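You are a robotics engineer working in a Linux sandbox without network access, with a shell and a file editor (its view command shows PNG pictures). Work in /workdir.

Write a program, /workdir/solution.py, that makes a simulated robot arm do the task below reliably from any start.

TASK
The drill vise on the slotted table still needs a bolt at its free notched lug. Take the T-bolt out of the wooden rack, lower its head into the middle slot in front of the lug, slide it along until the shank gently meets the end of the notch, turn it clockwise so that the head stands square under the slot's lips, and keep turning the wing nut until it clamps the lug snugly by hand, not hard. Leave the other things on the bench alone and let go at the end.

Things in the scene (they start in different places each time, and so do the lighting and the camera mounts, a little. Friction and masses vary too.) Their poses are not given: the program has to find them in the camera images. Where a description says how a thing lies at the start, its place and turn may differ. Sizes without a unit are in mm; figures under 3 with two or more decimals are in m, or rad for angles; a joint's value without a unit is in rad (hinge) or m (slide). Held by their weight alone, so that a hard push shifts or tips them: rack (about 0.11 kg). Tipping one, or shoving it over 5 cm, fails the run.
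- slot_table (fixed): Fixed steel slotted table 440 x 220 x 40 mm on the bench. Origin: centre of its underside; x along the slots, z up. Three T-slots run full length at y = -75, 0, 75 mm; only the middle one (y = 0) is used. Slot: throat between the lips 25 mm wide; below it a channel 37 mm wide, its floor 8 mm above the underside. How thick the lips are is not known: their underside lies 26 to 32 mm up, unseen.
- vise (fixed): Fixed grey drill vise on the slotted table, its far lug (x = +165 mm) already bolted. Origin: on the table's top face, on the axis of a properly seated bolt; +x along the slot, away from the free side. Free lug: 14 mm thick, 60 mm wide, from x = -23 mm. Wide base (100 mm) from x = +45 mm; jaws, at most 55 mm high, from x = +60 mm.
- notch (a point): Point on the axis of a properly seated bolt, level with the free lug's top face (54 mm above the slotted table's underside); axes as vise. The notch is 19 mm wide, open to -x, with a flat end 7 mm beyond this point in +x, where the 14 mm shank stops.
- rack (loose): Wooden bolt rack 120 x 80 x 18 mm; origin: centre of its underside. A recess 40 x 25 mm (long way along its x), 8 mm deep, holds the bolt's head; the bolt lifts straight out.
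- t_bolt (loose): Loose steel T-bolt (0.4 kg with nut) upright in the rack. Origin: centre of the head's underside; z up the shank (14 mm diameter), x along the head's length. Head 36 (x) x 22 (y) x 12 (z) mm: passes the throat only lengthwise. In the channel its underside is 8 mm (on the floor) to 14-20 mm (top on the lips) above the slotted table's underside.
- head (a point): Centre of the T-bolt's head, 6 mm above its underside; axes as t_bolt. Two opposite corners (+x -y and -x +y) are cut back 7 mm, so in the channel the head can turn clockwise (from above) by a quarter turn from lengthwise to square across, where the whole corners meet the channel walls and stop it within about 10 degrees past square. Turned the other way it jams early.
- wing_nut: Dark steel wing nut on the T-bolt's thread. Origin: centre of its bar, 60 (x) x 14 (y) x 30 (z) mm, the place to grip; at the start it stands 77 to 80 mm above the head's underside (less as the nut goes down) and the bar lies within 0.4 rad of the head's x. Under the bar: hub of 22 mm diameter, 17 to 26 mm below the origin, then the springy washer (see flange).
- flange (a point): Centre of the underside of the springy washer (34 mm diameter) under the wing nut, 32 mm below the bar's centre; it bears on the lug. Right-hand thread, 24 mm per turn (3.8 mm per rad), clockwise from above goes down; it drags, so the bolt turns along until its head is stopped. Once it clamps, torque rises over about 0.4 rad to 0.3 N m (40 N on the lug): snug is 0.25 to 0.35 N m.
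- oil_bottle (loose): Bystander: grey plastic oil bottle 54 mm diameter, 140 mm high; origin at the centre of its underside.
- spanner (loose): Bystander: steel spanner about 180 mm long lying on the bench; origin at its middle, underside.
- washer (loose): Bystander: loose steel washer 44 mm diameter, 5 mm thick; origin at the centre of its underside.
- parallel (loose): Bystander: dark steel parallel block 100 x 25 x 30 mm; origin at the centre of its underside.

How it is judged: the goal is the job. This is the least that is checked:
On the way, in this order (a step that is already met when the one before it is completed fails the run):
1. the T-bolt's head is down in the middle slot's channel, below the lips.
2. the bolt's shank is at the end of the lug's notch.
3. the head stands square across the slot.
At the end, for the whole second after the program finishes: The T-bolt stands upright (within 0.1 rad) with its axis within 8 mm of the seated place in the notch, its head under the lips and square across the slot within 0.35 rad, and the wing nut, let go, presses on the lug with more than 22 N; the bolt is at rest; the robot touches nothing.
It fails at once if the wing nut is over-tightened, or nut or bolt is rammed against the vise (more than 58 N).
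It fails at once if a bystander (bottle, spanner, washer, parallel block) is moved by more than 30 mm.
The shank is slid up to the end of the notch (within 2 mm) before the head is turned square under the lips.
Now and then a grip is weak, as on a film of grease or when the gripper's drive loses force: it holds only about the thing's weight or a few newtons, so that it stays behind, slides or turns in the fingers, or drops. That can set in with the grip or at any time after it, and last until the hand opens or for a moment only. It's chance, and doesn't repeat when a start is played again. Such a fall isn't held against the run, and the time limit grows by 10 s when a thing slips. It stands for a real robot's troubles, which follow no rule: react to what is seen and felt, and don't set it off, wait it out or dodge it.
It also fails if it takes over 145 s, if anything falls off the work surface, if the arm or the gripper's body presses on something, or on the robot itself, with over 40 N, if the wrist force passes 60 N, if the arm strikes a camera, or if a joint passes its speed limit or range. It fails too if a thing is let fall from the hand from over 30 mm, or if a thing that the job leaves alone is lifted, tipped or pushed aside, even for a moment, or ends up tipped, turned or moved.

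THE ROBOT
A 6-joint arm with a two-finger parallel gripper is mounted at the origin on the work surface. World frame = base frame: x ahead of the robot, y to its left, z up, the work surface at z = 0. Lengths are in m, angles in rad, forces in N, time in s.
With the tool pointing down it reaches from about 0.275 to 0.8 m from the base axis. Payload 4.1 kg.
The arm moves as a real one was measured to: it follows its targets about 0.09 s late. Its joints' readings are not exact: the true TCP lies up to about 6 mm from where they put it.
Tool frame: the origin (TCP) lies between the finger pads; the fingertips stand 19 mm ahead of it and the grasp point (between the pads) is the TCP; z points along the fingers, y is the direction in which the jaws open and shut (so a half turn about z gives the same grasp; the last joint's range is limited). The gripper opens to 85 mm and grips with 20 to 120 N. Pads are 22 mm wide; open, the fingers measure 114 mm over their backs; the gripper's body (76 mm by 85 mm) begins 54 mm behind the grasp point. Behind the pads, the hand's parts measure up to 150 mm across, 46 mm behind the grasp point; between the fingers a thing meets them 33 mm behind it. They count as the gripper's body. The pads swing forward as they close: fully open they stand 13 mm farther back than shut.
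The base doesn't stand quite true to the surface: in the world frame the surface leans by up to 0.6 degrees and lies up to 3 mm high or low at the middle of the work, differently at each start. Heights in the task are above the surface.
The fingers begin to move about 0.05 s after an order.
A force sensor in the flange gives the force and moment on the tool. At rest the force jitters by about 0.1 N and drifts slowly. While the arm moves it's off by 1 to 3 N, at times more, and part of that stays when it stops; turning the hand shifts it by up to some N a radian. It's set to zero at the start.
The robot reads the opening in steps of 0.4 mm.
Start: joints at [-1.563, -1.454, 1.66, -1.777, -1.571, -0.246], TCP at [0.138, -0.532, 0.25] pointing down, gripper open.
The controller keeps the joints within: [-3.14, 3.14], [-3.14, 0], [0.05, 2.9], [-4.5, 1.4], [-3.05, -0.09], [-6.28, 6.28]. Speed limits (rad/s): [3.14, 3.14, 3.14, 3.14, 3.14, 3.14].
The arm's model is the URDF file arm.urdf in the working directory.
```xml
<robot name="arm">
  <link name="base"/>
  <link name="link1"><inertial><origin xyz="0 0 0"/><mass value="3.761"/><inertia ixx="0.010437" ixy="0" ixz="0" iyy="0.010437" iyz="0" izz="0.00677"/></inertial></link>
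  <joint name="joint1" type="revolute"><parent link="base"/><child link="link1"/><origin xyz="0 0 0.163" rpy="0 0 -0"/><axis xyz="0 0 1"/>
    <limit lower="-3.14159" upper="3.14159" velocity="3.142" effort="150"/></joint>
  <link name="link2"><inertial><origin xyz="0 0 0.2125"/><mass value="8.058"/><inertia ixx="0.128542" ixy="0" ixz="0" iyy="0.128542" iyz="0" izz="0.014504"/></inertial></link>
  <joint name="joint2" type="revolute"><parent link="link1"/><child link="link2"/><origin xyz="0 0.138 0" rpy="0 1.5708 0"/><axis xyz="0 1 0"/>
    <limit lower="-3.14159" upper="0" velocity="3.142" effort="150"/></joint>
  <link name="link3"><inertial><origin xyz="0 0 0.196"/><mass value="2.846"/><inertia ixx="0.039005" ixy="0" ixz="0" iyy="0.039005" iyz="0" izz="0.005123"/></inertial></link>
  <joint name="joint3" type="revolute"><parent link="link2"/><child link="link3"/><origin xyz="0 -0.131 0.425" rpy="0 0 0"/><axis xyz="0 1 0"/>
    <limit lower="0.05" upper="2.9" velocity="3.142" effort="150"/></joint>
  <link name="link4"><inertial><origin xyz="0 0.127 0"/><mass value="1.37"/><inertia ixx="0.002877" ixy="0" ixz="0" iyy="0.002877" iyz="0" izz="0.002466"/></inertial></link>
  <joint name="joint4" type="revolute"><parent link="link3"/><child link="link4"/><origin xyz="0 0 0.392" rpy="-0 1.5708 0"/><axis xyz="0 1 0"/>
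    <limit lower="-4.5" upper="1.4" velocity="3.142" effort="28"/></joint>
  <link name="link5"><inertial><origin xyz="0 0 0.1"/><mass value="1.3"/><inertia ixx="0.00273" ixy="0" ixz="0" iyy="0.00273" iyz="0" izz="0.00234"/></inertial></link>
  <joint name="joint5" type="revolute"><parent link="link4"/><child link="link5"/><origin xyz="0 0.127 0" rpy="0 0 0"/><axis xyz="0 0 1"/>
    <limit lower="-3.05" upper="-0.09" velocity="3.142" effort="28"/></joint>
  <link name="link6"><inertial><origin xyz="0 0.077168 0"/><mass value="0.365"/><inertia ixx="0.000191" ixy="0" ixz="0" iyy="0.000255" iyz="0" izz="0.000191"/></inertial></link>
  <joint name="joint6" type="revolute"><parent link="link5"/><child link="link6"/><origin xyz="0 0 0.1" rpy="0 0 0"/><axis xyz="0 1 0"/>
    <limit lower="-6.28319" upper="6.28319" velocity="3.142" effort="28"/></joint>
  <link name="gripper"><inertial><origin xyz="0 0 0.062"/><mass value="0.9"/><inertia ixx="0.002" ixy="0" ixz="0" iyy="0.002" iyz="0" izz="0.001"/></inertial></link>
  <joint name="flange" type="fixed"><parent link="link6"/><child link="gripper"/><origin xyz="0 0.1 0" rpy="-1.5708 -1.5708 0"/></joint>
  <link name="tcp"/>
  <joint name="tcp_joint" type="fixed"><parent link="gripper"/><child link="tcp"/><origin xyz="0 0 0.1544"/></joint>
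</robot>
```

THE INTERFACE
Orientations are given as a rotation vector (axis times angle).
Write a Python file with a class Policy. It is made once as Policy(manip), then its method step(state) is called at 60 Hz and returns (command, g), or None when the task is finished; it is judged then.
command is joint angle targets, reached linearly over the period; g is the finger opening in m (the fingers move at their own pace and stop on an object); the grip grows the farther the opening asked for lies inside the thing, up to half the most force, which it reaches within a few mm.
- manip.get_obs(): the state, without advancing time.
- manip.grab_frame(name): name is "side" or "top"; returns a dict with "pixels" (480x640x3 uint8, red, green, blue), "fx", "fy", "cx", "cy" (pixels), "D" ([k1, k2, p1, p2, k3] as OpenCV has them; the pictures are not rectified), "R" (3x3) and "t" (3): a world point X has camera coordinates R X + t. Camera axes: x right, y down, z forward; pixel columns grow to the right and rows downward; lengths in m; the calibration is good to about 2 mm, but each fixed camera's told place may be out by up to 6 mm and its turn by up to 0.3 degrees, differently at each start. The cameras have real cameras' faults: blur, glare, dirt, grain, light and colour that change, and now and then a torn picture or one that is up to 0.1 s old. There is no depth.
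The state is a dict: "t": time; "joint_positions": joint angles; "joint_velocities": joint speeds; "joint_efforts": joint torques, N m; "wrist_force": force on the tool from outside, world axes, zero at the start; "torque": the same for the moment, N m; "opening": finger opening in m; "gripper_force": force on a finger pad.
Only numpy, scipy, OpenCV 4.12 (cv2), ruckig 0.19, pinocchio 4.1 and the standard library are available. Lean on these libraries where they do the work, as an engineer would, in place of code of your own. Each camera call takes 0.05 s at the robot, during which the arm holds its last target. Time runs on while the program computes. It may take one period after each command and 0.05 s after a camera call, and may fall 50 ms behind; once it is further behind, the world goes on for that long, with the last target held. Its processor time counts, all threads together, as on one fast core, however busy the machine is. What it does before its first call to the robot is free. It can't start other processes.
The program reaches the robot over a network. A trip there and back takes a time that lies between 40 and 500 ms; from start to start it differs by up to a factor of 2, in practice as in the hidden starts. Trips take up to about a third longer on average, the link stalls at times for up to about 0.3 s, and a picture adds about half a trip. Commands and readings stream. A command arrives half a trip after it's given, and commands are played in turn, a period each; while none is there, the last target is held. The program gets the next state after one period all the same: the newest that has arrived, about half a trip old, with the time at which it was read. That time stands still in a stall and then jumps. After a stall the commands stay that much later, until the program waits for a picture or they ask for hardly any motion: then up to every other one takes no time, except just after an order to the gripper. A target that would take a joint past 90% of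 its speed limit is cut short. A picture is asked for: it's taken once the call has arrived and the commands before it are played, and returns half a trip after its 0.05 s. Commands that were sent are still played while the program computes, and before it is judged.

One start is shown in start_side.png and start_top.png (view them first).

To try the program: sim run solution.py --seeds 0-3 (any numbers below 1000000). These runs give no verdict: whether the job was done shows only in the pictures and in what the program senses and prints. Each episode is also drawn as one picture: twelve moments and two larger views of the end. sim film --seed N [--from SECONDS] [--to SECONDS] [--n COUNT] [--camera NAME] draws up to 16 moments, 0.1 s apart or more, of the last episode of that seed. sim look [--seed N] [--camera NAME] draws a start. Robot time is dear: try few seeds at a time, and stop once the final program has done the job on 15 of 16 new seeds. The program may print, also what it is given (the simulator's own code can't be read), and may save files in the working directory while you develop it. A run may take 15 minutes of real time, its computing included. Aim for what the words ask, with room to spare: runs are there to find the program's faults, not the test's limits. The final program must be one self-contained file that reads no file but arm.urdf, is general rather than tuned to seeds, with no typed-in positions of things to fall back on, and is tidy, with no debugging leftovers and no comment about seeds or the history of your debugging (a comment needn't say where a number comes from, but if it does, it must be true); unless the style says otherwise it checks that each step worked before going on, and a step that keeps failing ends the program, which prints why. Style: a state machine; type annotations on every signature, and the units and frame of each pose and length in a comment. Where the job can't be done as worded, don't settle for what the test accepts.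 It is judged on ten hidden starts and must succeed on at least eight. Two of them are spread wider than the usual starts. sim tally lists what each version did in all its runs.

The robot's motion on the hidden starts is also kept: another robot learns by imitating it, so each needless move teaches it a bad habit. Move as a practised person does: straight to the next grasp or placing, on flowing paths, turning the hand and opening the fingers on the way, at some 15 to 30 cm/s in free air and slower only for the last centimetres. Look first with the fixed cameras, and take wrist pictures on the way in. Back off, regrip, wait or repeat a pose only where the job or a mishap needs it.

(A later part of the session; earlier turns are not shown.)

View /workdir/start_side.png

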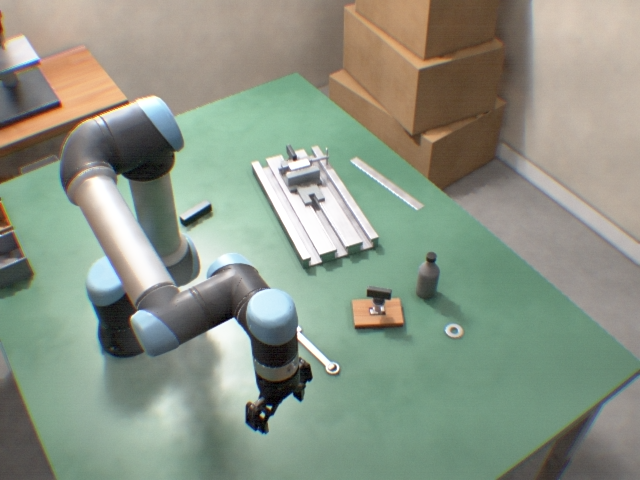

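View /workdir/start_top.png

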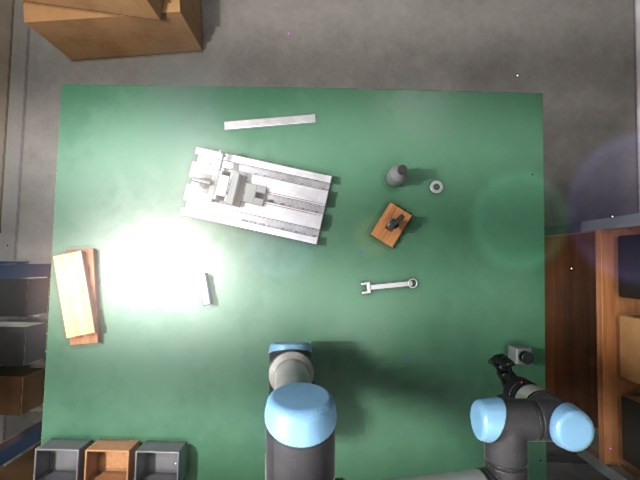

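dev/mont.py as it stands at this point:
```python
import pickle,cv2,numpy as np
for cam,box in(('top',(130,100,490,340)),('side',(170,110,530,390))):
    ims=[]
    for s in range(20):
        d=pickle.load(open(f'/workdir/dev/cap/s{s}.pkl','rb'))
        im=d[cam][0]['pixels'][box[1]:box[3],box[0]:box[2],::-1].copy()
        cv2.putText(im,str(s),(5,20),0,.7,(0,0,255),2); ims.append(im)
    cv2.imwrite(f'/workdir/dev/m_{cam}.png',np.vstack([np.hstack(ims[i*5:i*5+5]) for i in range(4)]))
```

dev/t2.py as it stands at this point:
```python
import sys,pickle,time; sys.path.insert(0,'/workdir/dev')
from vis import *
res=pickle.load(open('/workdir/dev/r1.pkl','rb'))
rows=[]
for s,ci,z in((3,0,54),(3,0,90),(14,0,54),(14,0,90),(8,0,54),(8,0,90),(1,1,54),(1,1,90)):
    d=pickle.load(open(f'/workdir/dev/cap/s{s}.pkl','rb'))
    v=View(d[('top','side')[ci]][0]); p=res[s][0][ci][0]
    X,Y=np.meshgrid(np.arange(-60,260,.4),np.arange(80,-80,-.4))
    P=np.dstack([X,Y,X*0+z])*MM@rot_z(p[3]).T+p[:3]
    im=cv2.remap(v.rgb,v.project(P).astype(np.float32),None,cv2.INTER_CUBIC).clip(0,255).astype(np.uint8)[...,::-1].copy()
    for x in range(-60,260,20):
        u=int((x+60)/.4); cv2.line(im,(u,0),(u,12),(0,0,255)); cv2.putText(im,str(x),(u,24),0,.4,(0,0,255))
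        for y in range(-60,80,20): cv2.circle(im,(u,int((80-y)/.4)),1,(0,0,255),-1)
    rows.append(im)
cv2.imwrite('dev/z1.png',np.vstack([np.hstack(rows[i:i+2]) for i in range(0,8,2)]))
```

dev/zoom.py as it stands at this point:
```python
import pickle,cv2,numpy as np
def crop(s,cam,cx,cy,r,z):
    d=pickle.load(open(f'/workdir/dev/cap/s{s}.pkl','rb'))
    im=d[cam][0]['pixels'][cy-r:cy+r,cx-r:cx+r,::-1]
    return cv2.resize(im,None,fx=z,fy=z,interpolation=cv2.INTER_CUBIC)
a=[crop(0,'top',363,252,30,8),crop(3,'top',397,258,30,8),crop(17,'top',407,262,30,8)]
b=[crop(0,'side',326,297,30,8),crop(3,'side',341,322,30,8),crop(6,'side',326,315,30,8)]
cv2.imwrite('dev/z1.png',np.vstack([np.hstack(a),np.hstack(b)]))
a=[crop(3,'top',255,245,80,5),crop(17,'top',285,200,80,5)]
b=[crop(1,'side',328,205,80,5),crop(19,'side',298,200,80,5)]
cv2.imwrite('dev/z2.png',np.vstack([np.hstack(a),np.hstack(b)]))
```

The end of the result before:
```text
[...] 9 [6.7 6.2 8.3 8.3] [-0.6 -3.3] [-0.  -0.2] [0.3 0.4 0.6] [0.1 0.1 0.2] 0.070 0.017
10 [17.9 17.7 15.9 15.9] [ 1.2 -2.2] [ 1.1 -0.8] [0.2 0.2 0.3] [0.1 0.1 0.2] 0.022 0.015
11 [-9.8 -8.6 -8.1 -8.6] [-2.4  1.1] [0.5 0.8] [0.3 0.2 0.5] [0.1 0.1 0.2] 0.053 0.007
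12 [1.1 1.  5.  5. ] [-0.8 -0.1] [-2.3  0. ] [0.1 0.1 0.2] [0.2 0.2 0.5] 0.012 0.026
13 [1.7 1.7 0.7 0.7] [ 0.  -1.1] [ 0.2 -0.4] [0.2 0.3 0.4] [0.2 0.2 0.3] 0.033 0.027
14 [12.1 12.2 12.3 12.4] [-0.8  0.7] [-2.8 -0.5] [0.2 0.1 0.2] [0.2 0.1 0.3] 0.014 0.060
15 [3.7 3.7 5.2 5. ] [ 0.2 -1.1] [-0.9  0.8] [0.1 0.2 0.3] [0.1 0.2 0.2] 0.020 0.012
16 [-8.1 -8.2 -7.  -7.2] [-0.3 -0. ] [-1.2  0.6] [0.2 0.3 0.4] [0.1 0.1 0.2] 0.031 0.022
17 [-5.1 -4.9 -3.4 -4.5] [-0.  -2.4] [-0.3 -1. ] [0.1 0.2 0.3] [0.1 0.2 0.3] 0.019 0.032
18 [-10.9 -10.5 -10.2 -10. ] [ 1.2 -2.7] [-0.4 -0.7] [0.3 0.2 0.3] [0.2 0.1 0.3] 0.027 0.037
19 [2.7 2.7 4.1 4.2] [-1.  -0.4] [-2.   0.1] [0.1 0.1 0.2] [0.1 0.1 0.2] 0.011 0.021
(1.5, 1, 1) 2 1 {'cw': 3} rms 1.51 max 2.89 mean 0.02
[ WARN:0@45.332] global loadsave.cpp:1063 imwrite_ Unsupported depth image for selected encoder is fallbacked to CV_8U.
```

```bash
cd /workdir; mkdir -p dev/log; cat > dev/mk_exp.py <<'E'
v=open('/workdir/dev/vis.py').read()
import pickle,numpy as np,sys
sys.path.insert(0,'/workdir/dev')
r1=pickle.load(open('/workdir/dev/r1.pkl','rb'));r5=pickle.load(open('/workdir/dev/r5.pkl','rb'))
v+='''
import pinocchio as pin, pickle
class Arm:
    def __init__(s):
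        s.m=pin.buildModelFromUrdf('arm.urdf'); s.d=s.m.createData(); s.f=s.m.getFrameId('tcp')
    def fk(s,q):
        pin.framesForwardKinematics(s.m,s.d,q); return s.d.oMf[s.f].copy()
    def ik(s,p,q):
        R=rot_z(p[3])@np.diag([1.,-1,-1])
        for _ in range(3):
            T=s.fk(q); e=np.r_[p[:3]-T.translation,pin.log3(R@T.rotation.T)]
            q=q+np.linalg.solve(pin.computeFrameJacobian(s.m,s.d,q,s.f,pin.LOCAL_WORLD_ALIGNED),e)
        return q
'''
v+=open('/workdir/dev/'+sys.argv[1]).read()
open('/workdir/dev/exp.py','w').write(v)
E
cat > dev/e1.py <<'E'
class Policy:
    def __init__(s,m):
        s.m=m; s.arm=Arm(); s.g=.085; s.gen=s.run(); s.log=[]; s.tag='s'; s.pics=[]
    def step(s,st):
        s.st=st
        try: next(s.gen)
        except StopIteration:
            pickle.dump((s.log,s.pics),open(f'/workdir/dev/log/e1_{s.seed}.pkl','wb')); return None
        s.q=s.arm.ik(s.p,s.q); s.log.append((s.tag,st,s.p.copy(),s.g))
        return s.q,s.g
    def go(s,p,T):
        a=s.p.copy(); n=int(T*60)
        for i in range(1,n+1):
            u=i/n; s.p=a+(np.array(p)-a)*(10*u**3-15*u**4+6*u**5); yield
    def wait(s,T):
        for i in range(int(T*60)): yield
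    def pic(s):
        s.pics.append((s.tag,s.p.copy(),s.m.grab_frame('side'),s.m.grab_frame('top')))
    def F(s): return np.array(s.st['wrist_force'])
    def run(s):
        s.q=np.array(s.st['joint_positions']); T=s.arm.fk(s.q)
        s.p=np.r_[T.translation,math.atan2(T.rotation[1,0],T.rotation[0,0])]; print(s.p)
        s.pic()
        for seed in range(20):
            if np.allclose(pickle.load(open(f'/workdir/dev/cap/s{seed}.pkl','rb'))['top'][0]['t'],s.pics[0][3]['t']): break
        s.seed=seed
        r1=pickle.load(open('/workdir/dev/r1.pkl','rb'))[seed][0]; r5=pickle.load(open('/workdir/dev/r5.pkl','rb'))[seed]
        rel=math.radians({0:-17,3:11,8:11.5,19:3.4}[seed]); rack=.7*r5[0][0]+.3*r5[1][0]; tab=.7*r1[0][0]+.3*r1[1][0]
        yaw=rack[3]+rel; yaw=s.p[3]+(yaw-s.p[3]+math.pi/2)%math.pi-math.pi/2
        s.g=.05; s.tag='approach'
        g=np.array([rack[0],rack[1],.0885+.003,yaw])
        yield from s.go(g+[0,0,.06,0],2.2); yield from s.go(g,1); s.tag='pre'; yield from s.wait(1.2); s.pic()
        s.tag='close'; s.g=0.005; yield from s.wait(1.8)
        s.tag='lift'; yield from s.go(g+[0,0,.06,0],1); s.tag='held'; yield from s.wait(1.5); s.pic()
        y1=tab[3]+rel; y1=yaw+(y1-yaw)%math.pi
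        u=np.array([math.cos(tab[3]),math.sin(tab[3]),0,0]); w=np.array([-u[1],u[0],0,0])
        a=np.array([tab[0],tab[1],g[2]+.030,y1])-.09*u+.030*w
        s.tag='carry'; yield from s.go(a+[0,0,.03,0],2); yield from s.go(a+[0,0,.008,0],.7); s.tag='over'; yield from s.wait(1.2); s.pic(); print(s.q)
        f0=s.F(); s.tag='down'
        while s.F()[2]-f0[2]<3 and s.p[2]>a[2]-.012: s.p[2]-=.0015/60; yield
        s.tag='touch'; yield from s.wait(1.2); s.pic()
        s.tag='slide'; yield from s.go(s.p-.004*w,2); yield from s.wait(.7)
        s.tag='up'; yield from s.go(s.p+[0,0,.004,0],2); yield from s.go(s.p+[0,0,.02,0],.7);yield from s.wait(1)
        s.tag='turn'; yield from s.go(s.p-[0,0,0,5.5],6);  s.tag='end'; yield from s.wait(1.2)
E
python dev/mk_exp.py e1.py; sim run dev/exp.py --seeds 3; sim run dev/exp.py --seeds 8
cat > dev/plot.py <<'E'
import numpy as np,cv2
def plot(fn,t,series,tags=None,W=1700,H=170):
    ims=[]
    for name,Y in series:
        Y=np.array(Y,float).reshape(len(t),-1); im=np.full((H,W,3),255,np.uint8)
        lo,hi=np.nanmin(Y),np.nanmax(Y); hi+=1e-9
        X=((t-t[0])/(t[-1]-t[0])*(W-70)+65)
        st=10**np.floor(np.log10((hi-lo)/2.5)); st*=(1 if (hi-lo)/st<7 else 2 if (hi-lo)/st<14 else 5)
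        for y in np.arange(np.ceil(lo/st)*st,hi,st):
            v=int(H-8-(y-lo)/(hi-lo)*(H-24)); cv2.line(im,(60,v),(W,v),(225,)*3); cv2.putText(im,'%.4g'%round(y,6),(2,v+4),0,.4,(0,0,0))
        for s in range(int(t[0])+1,int(t[-1])+1):
            x=int((s-t[0])/(t[-1]-t[0])*(W-70)+65); cv2.line(im,(x,0),(x,H),(238,)*3)
            if t[-1]-t[0]<50 or s%5==0: cv2.putText(im,str(s),(x,H-1),0,.33,(90,)*3)
        if tags:
            for i in range(len(t)):
                if i==0 or tags[i]!=tags[i-1]: cv2.line(im,(int(X[i]),0),(int(X[i]),H),(150,)*3); cv2.putText(im,tags[i][:7],(int(X[i])+1,10),0,.33,(0,0,0))
        for k in range(Y.shape[1]):
            cv2.polylines(im,[np.c_[X,H-8-(Y[:,k]-lo)/(hi-lo)*(H-24)].astype(np.int32)],False,[(0,0,220),(0,160,0),(220,0,0),(0,0,0)][k%4],1,cv2.LINE_AA)
        cv2.putText(im,name,(70,26),0,.5,(120,0,120)); im[-1]=0; ims.append(im)
    cv2.imwrite(fn,np.vstack(ims))
E
cat > dev/p1.py <<'E'
import sys,pickle; sys.path.insert(0,'/workdir/dev')
from exp import *; from plot import plot
A=Arm(); ser=[]
for s in (3,8):
    log,pics=pickle.load(open(f'dev/log/e1_{s}.pkl','rb'))
    t=np.array([l[1]['t'] for l in log]); g=lambda k:np.array([l[1][k] for l in log]); tags=[l[0] for l in log]
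    P=np.array([A.fk(q).translation for q in g('joint_positions')]); C=np.array([l[2] for l in log])
    z0=C[tags.index('touch'),2]
    plot(f'dev/p{s}.png',t,[('F',g('wrist_force')),('Fclip',g('wrist_force').clip(-6,4)),('T',g('torque')),('Tz',g('torque')[:,2]),('z',((np.c_[P[:,2],C[:,2]]-z0)*1e3).clip(-1,4)),('open,grip',np.c_[g('opening')*1e3,g('gripper_force')]),('dt',np.gradient(t).clip(0,.2))],tags)
    for tg in('pre','close','held','over','touch','up','end'):
        i=max(j for j in range(len(t)) if tags[j]==tg); print(tg,g('wrist_force')[i-25:i].mean(0).round(2),g('torque')[i-25:i].mean(0).round(4),g('torque')[i-25:i].std(0).round(4),((P[i]-C[i,:3])*1e3).round(2),g('opening')[i],g('gripper_force')[i])
    for k in (2,3):
      row=[]
      for tg,p,*fr in pics[1:]:
        v=View(fr[k-2]); c=v.project(p[:3]).astype(int)-[40,36]
        row.append(cv2.resize(v.rgb[c[1]:c[1]+80,c[0]:c[0]+80,::-1].astype(np.uint8),None,fx=5,fy=5,interpolation=cv2.INTER_CUBIC))
      ser.append(np.hstack(row))
cv2.imwrite('dev/z1.png',np.vstack(ser))
E
python dev/p1.py
```

View /workdir/dev/p3.png

View /workdir/dev/p8.png

View /workdir/dev/z1.png

```text
seed 3: ran (37.9 s)
  peaks (forces smoothed over 0.04 s; joint_speed as a share of its limit): {'wrist_N': 15.39, 'joint_speed': 0.58}
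  printed:
    [ 0.13812054 -0.53236092  0.25029893 -1.31698433]
    [-0.18344154 -1.59478177  2.14204163 -2.11806689 -1.57079484  1.15476566]
seed 3 drawn, picture: /workdir/pics/film_21_3.png
1 run
seed 8: ran (41.68 s)
  peaks (forces smoothed over 0.04 s; joint_speed as a share of its limit): {'wrist_N': 13.16, 'joint_speed': 0.54}
  printed:
    [ 0.13811116 -0.53237055  0.25032155 -1.31703233]
    [-0.39473401 -1.44213902  1.97929922 -2.10796117 -1.57079882 -2.31633317]
seed 8 drawn, picture: /workdir/pics/film_22_8.png
1 run
pre [-0.1  -2.49 -0.1 ] [-0.0222 -0.0072  0.0209] [0.0049 0.0076 0.0066] [-0.01 -0.03 -0.  ] 0.050048 0.0
close [-2.5   1.54 12.83] [1.2753 0.7302 0.007 ] [0.0082 0.0068 0.0097] [ 0.27 -0.07  0.68] 0.013248 87.76651110034436
held [-0.07 -2.55 -4.76] [-0.0247 -0.0297  0.0207] [0.0102 0.007  0.0088] [-0.15  0.18 -0.35] 0.013248 84.94401590432972
over [-0.04 -0.27 -4.53] [ 0.0227 -0.0336  0.0013] [0.0082 0.0104 0.0072] [-0.21  0.05 -0.29] 0.013248 84.9037782708183
touch [-3.08  0.92  6.  ] [ 0.2639  0.9441 -0.0134] [0.0103 0.0059 0.0056] [0.02 0.06 0.23] 0.013248 86.82067747693509
up [ 0.21  0.08 -4.85] [ 0.0311 -0.0378  0.0003] [0.0084 0.0091 0.0057] [-0.21  0.02 -0.29] 0.013248 84.99961422756314
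end [-1.61  0.4  -4.67] [ 0.0368 -0.0123 -0.0011] [0.0077 0.0083 0.0068] [-0.21  0.04 -0.3 ] 0.013248 84.91096523590386
pre [8.21 0.33 0.17] [ 0.0061 -0.0072 -0.1004] [0.0117 0.0064 0.0078] [-0.02  0.    0.01] 0.050048 0.0
close [8.11 1.74 3.55] [ 0.4518  0.0525 -0.0972] [0.0076 0.0098 0.0107] [0.12 0.01 0.26] 0.018032 58.53841884993017
held [ 7.74  0.3  -4.37] [-0.0057 -0.0098 -0.097 ] [0.0091 0.0088 0.0075] [-0.13  0.2  -0.48] 0.018032 58.608711376728024
over [ 7.45 12.17 -4.15] [ 0.0157 -0.025   0.0689] [0.007  0.0078 0.0078] [-0.22  0.1  -0.33] 0.018032 58.59562347322935
touch [ 4.88 12.68  5.84] [0.245  0.7394 0.0672] [0.0092 0.0069 0.0084] [ 0.06 -0.03  0.28] 0.018032 59.80800731893396
up [ 7.33 12.04 -4.42] [ 0.0186 -0.028   0.0701] [0.009  0.0076 0.0076] [-0.21  0.09 -0.34] 0.018032 58.69664876488969
end [ 2.1  12.74 -4.32] [ 0.0315 -0.0276  0.145 ] [0.0108 0.0055 0.008 ] [-0.22  0.09 -0.36] 0.018032 58.58956744035822
```

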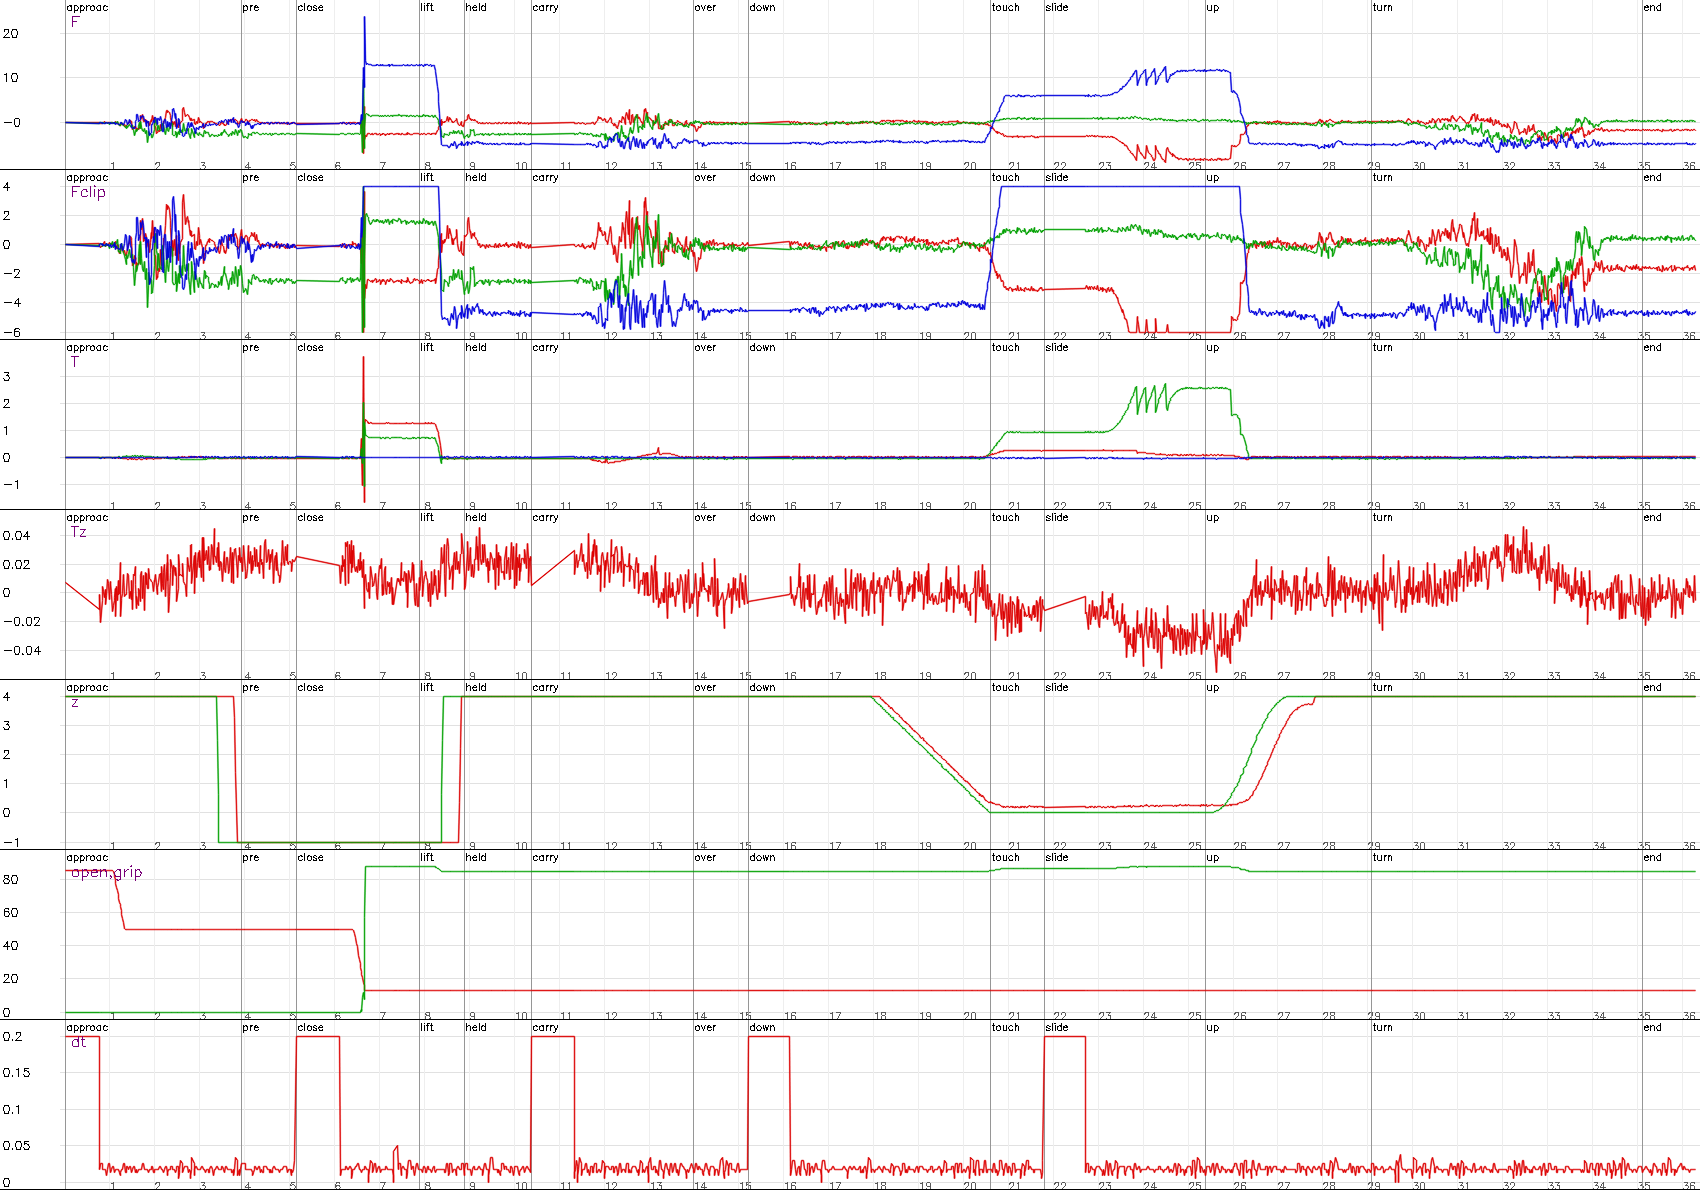

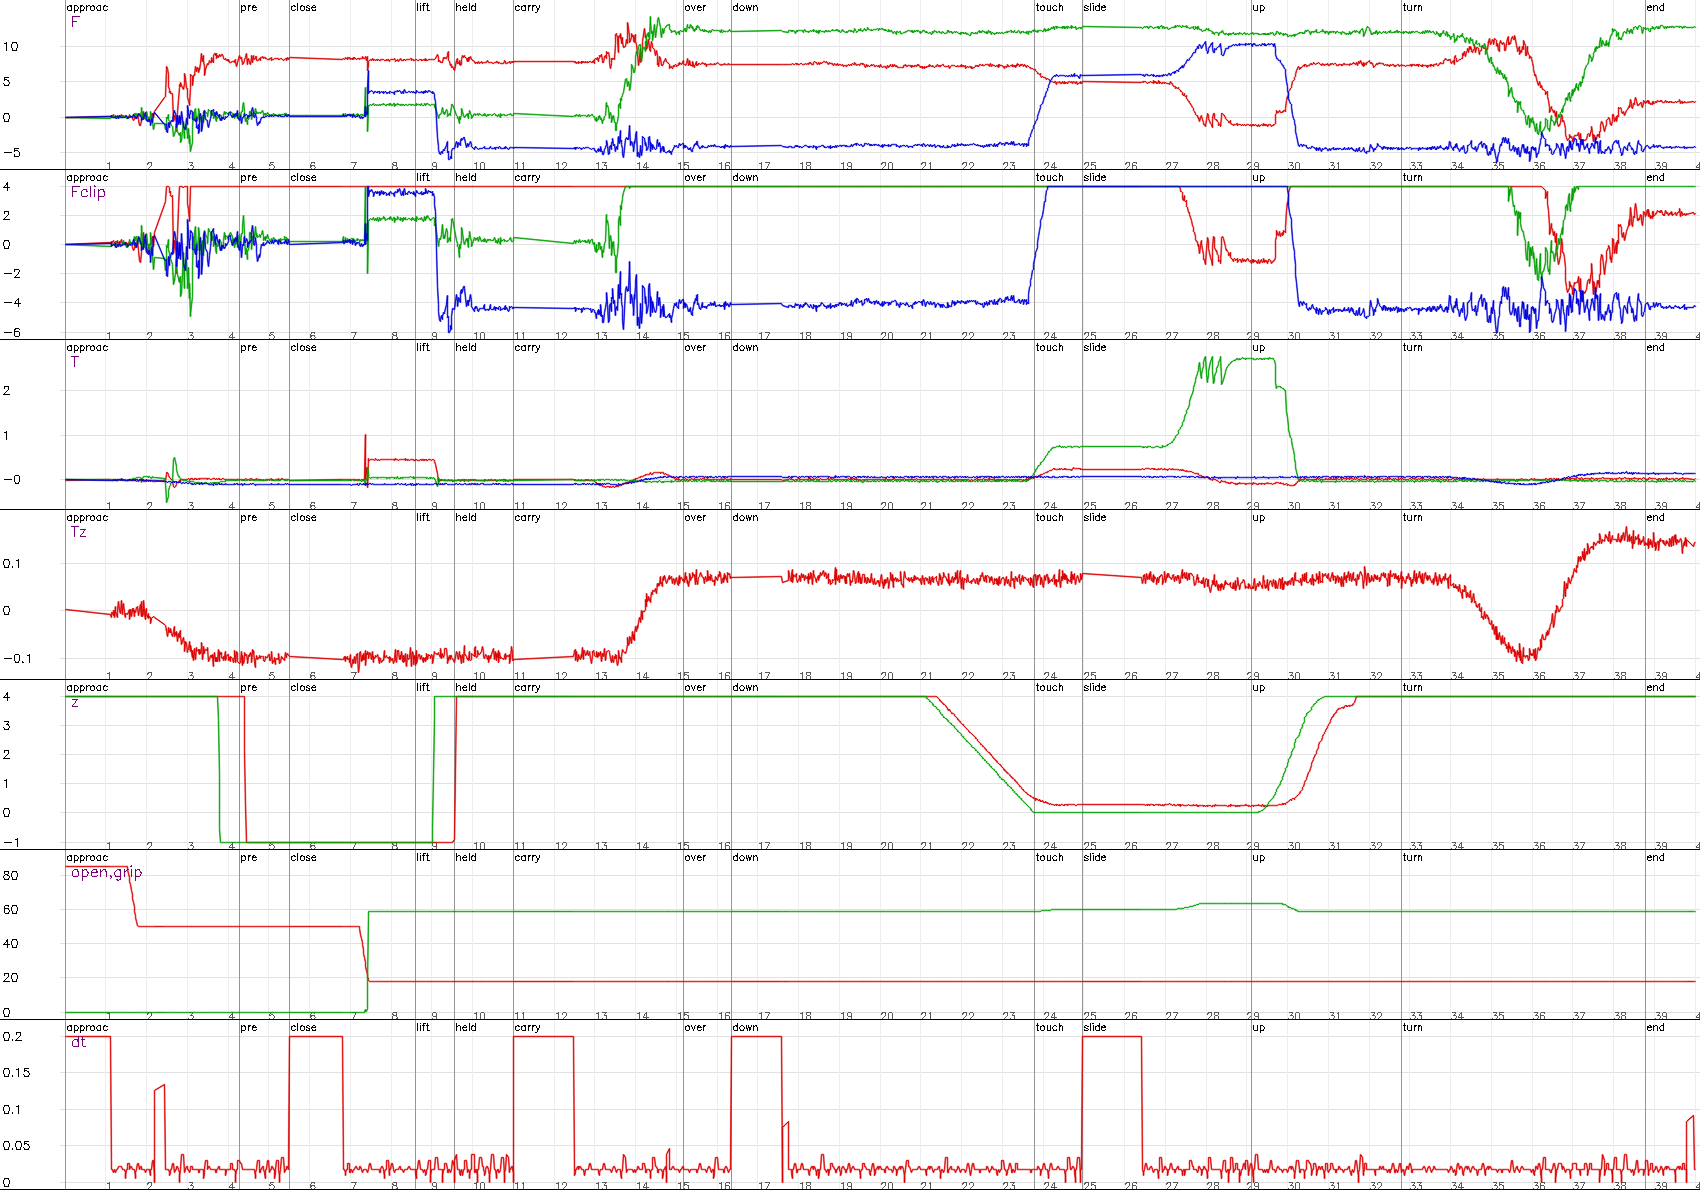

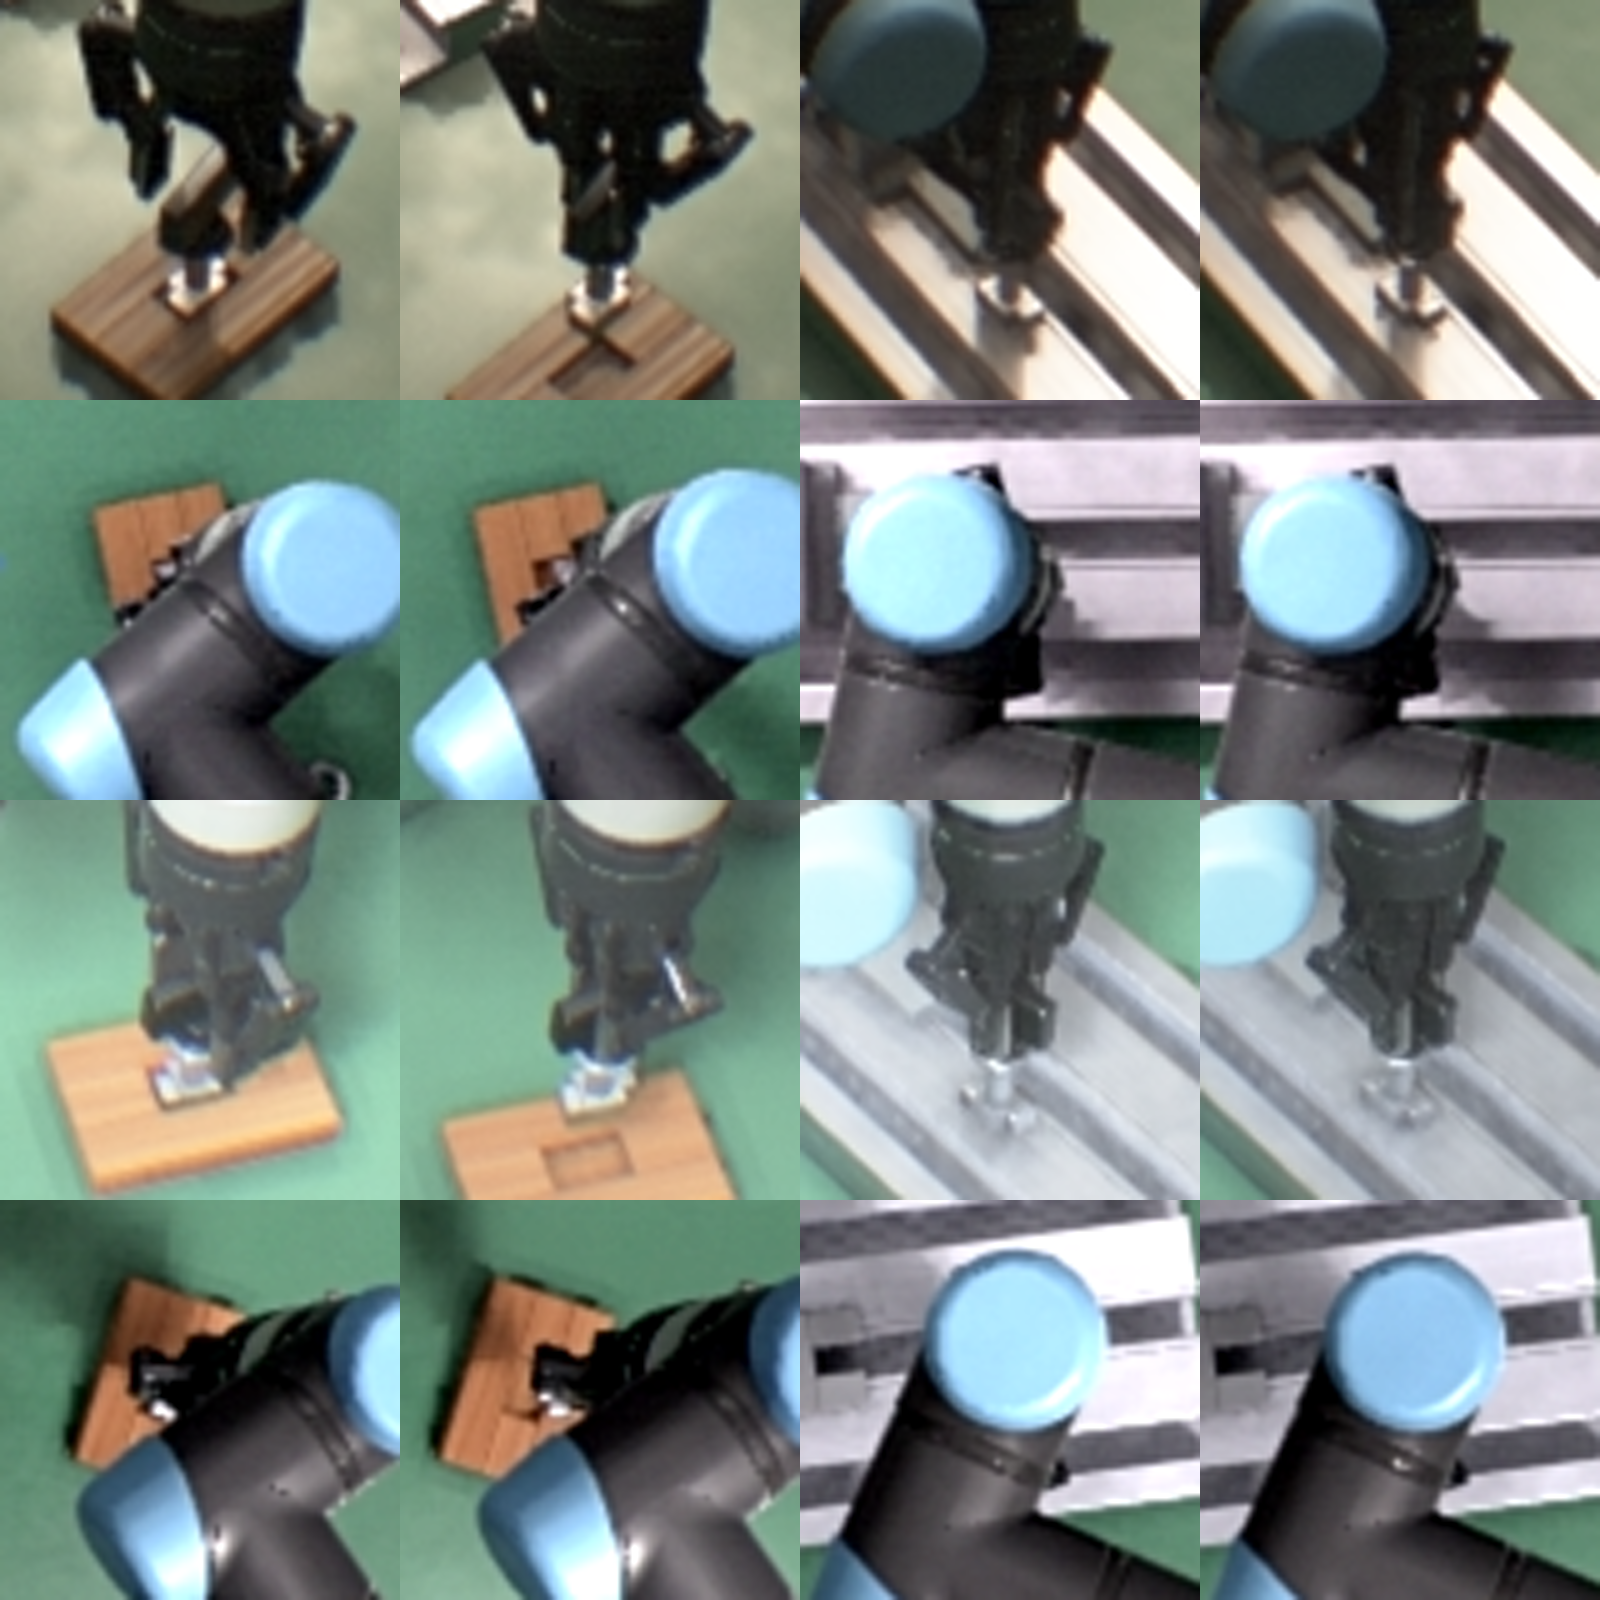

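```bash
cd /workdir; cat > dev/p2.py <<'E'
import sys,pickle; sys.path.insert(0,'/workdir/dev')
from exp import *; from plot import plot
A=Arm(); np.set_printoptions(precision=4,suppress=True,linewidth=200)
for s in (3,8):
    log,pics=pickle.load(open(f'dev/log/e1_{s}.pkl','rb'))
    g=lambda k:np.array([l[1][k] for l in log]); tags=np.array([l[0] for l in log]); q=g('joint_positions')
    m=np.isin(tags,['approach','pre','held','carry','over','turn','end']); m2=np.isin(tags,['turn','end'])
    for nm,a in(('yaw',q[:,0]-q[:,5]),('q6',q[:,5])):
        B=np.c_[np.ones(len(a)),np.cos(a),np.sin(a)]
        for mm in (m,m2,m&~m2):
          for y,n in((g('torque')[:,2],'Tz'),):
            c=np.linalg.lstsq(B[mm],y[mm],rcond=None)[0]; print(s,nm,n,c,(y-B@c)[mm].std().round(4),np.abs(np.convolve((y-B@c)[m2],np.ones(20)/20,'valid')).max().round(4))
    for y,n in((g('torque')[:,:2],'Txy'),(g('wrist_force'),'F')):
        c=np.linalg.lstsq(B[m2],y[m2],rcond=None)[0]; print(n,c.T.ravel(),(y-B@c)[m2].std(0))
for s in range(20):
    d=pickle.load(open(f'/workdir/dev/cap/s{s}.pkl','rb')); o=[]
    for c in('top','side'):
        a,b=[cv2.cvtColor(f['pixels'],cv2.COLOR_RGB2GRAY).astype(np.float32) for f in d[c]]
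        sh=[cv2.phaseCorrelate(a[y:y+60].copy(),b[y:y+60].copy(),cv2.createHanningWindow((640,60),cv2.CV_32F))[0] for y in range(0,480,60)]
        o+=[np.abs(sh).max().round(2),(a.mean()/b.mean()).round(3),np.abs(cv2.GaussianBlur(a-b,(0,0),2)).max().round(0)]
    print(s,*o)
E
python dev/p2.py
```

```text
3 yaw Tz [ 0.0117 -0.0139  0.0078] 0.0086 0.0053
3 yaw Tz [ 0.0113 -0.013   0.0076] 0.0085 0.0048
3 yaw Tz [ 0.0068 -0.0173  0.0027] 0.0086 0.0127
3 q6 Tz [ 0.0142 -0.0166 -0.0017] 0.0096 0.0097
3 q6 Tz [ 0.0113 -0.0142 -0.0051] 0.0085 0.0048
3 q6 Tz [ 0.0242 -0.0248 -0.0107] 0.0093 0.0261
Txy [ 0.0136  0.0235  0.0063 -0.017   0.0041 -0.023 ] [0.0077 0.0083]
F [-1.0573 -0.579   1.7427 -1.5989  1.8641  0.9181 -4.6518  0.0531 -0.0045] [0.4765 0.5525 0.5216]
8 yaw Tz [ 0.0286 -0.1255 -0.0035] 0.0086 0.0071
8 yaw Tz [ 0.0274 -0.127  -0.0021] 0.0083 0.005
8 yaw Tz [ 0.0289 -0.1254 -0.0043] 0.0087 0.0082
8 q6 Tz [ 0.038  -0.1015  0.065 ] 0.0273 0.0332
8 q6 Tz [ 0.0274 -0.1166  0.0503] 0.0083 0.005
8 q6 Tz [ 0.1716 -0.12    0.2468] 0.0101 0.3402
Txy [ 0.0188 -0.0078  0.0088 -0.0173  0.0089  0.0057] [0.0094 0.0077]
F [ 4.0668  2.2267 -6.5805  5.7834 -6.8379 -2.3194 -4.3306 -0.0287  0.1042] [0.5288 0.4686 0.5715]
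0 0.02 1.005 3.0 0.05 0.968 7.0
1 0.03 0.972 7.0 0.04 0.928 23.0
2 0.11 1.002 9.0 0.04 1.027 7.0
3 0.08 1.0 3.0 0.03 1.079 14.0
4 0.04 1.008 13.0 0.14 0.904 28.0
5 0.02 1.0 1.0 0.09 0.949 19.0
6 0.16 1.01 19.0 0.09 1.0 21.0
7 0.04 1.009 4.0 0.08 1.145 31.0
8 0.1 1.001 2.0 0.09 1.093 22.0
9 11.98 0.997 20.0 0.04 0.967 11.0
10 0.05 1.0 3.0 0.08 1.161 46.0
11 0.35 0.989 76.0 0.15 0.98 70.0
12 0.11 0.993 5.0 0.07 1.02 12.0
13 0.25 1.016 9.0 0.06 1.147 24.0
14 0.05 1.017 8.0 0.06 1.017 11.0
15 0.06 1.0 3.0 0.04 1.001 8.0
16 0.13 0.987 11.0 0.1 0.914 43.0
17 0.06 1.01 21.0 0.86 1.14 37.0
18 0.06 1.024 9.0 0.15 1.069 147.0
19 0.03 0.947 10.0 0.06 1.0 3.0
```

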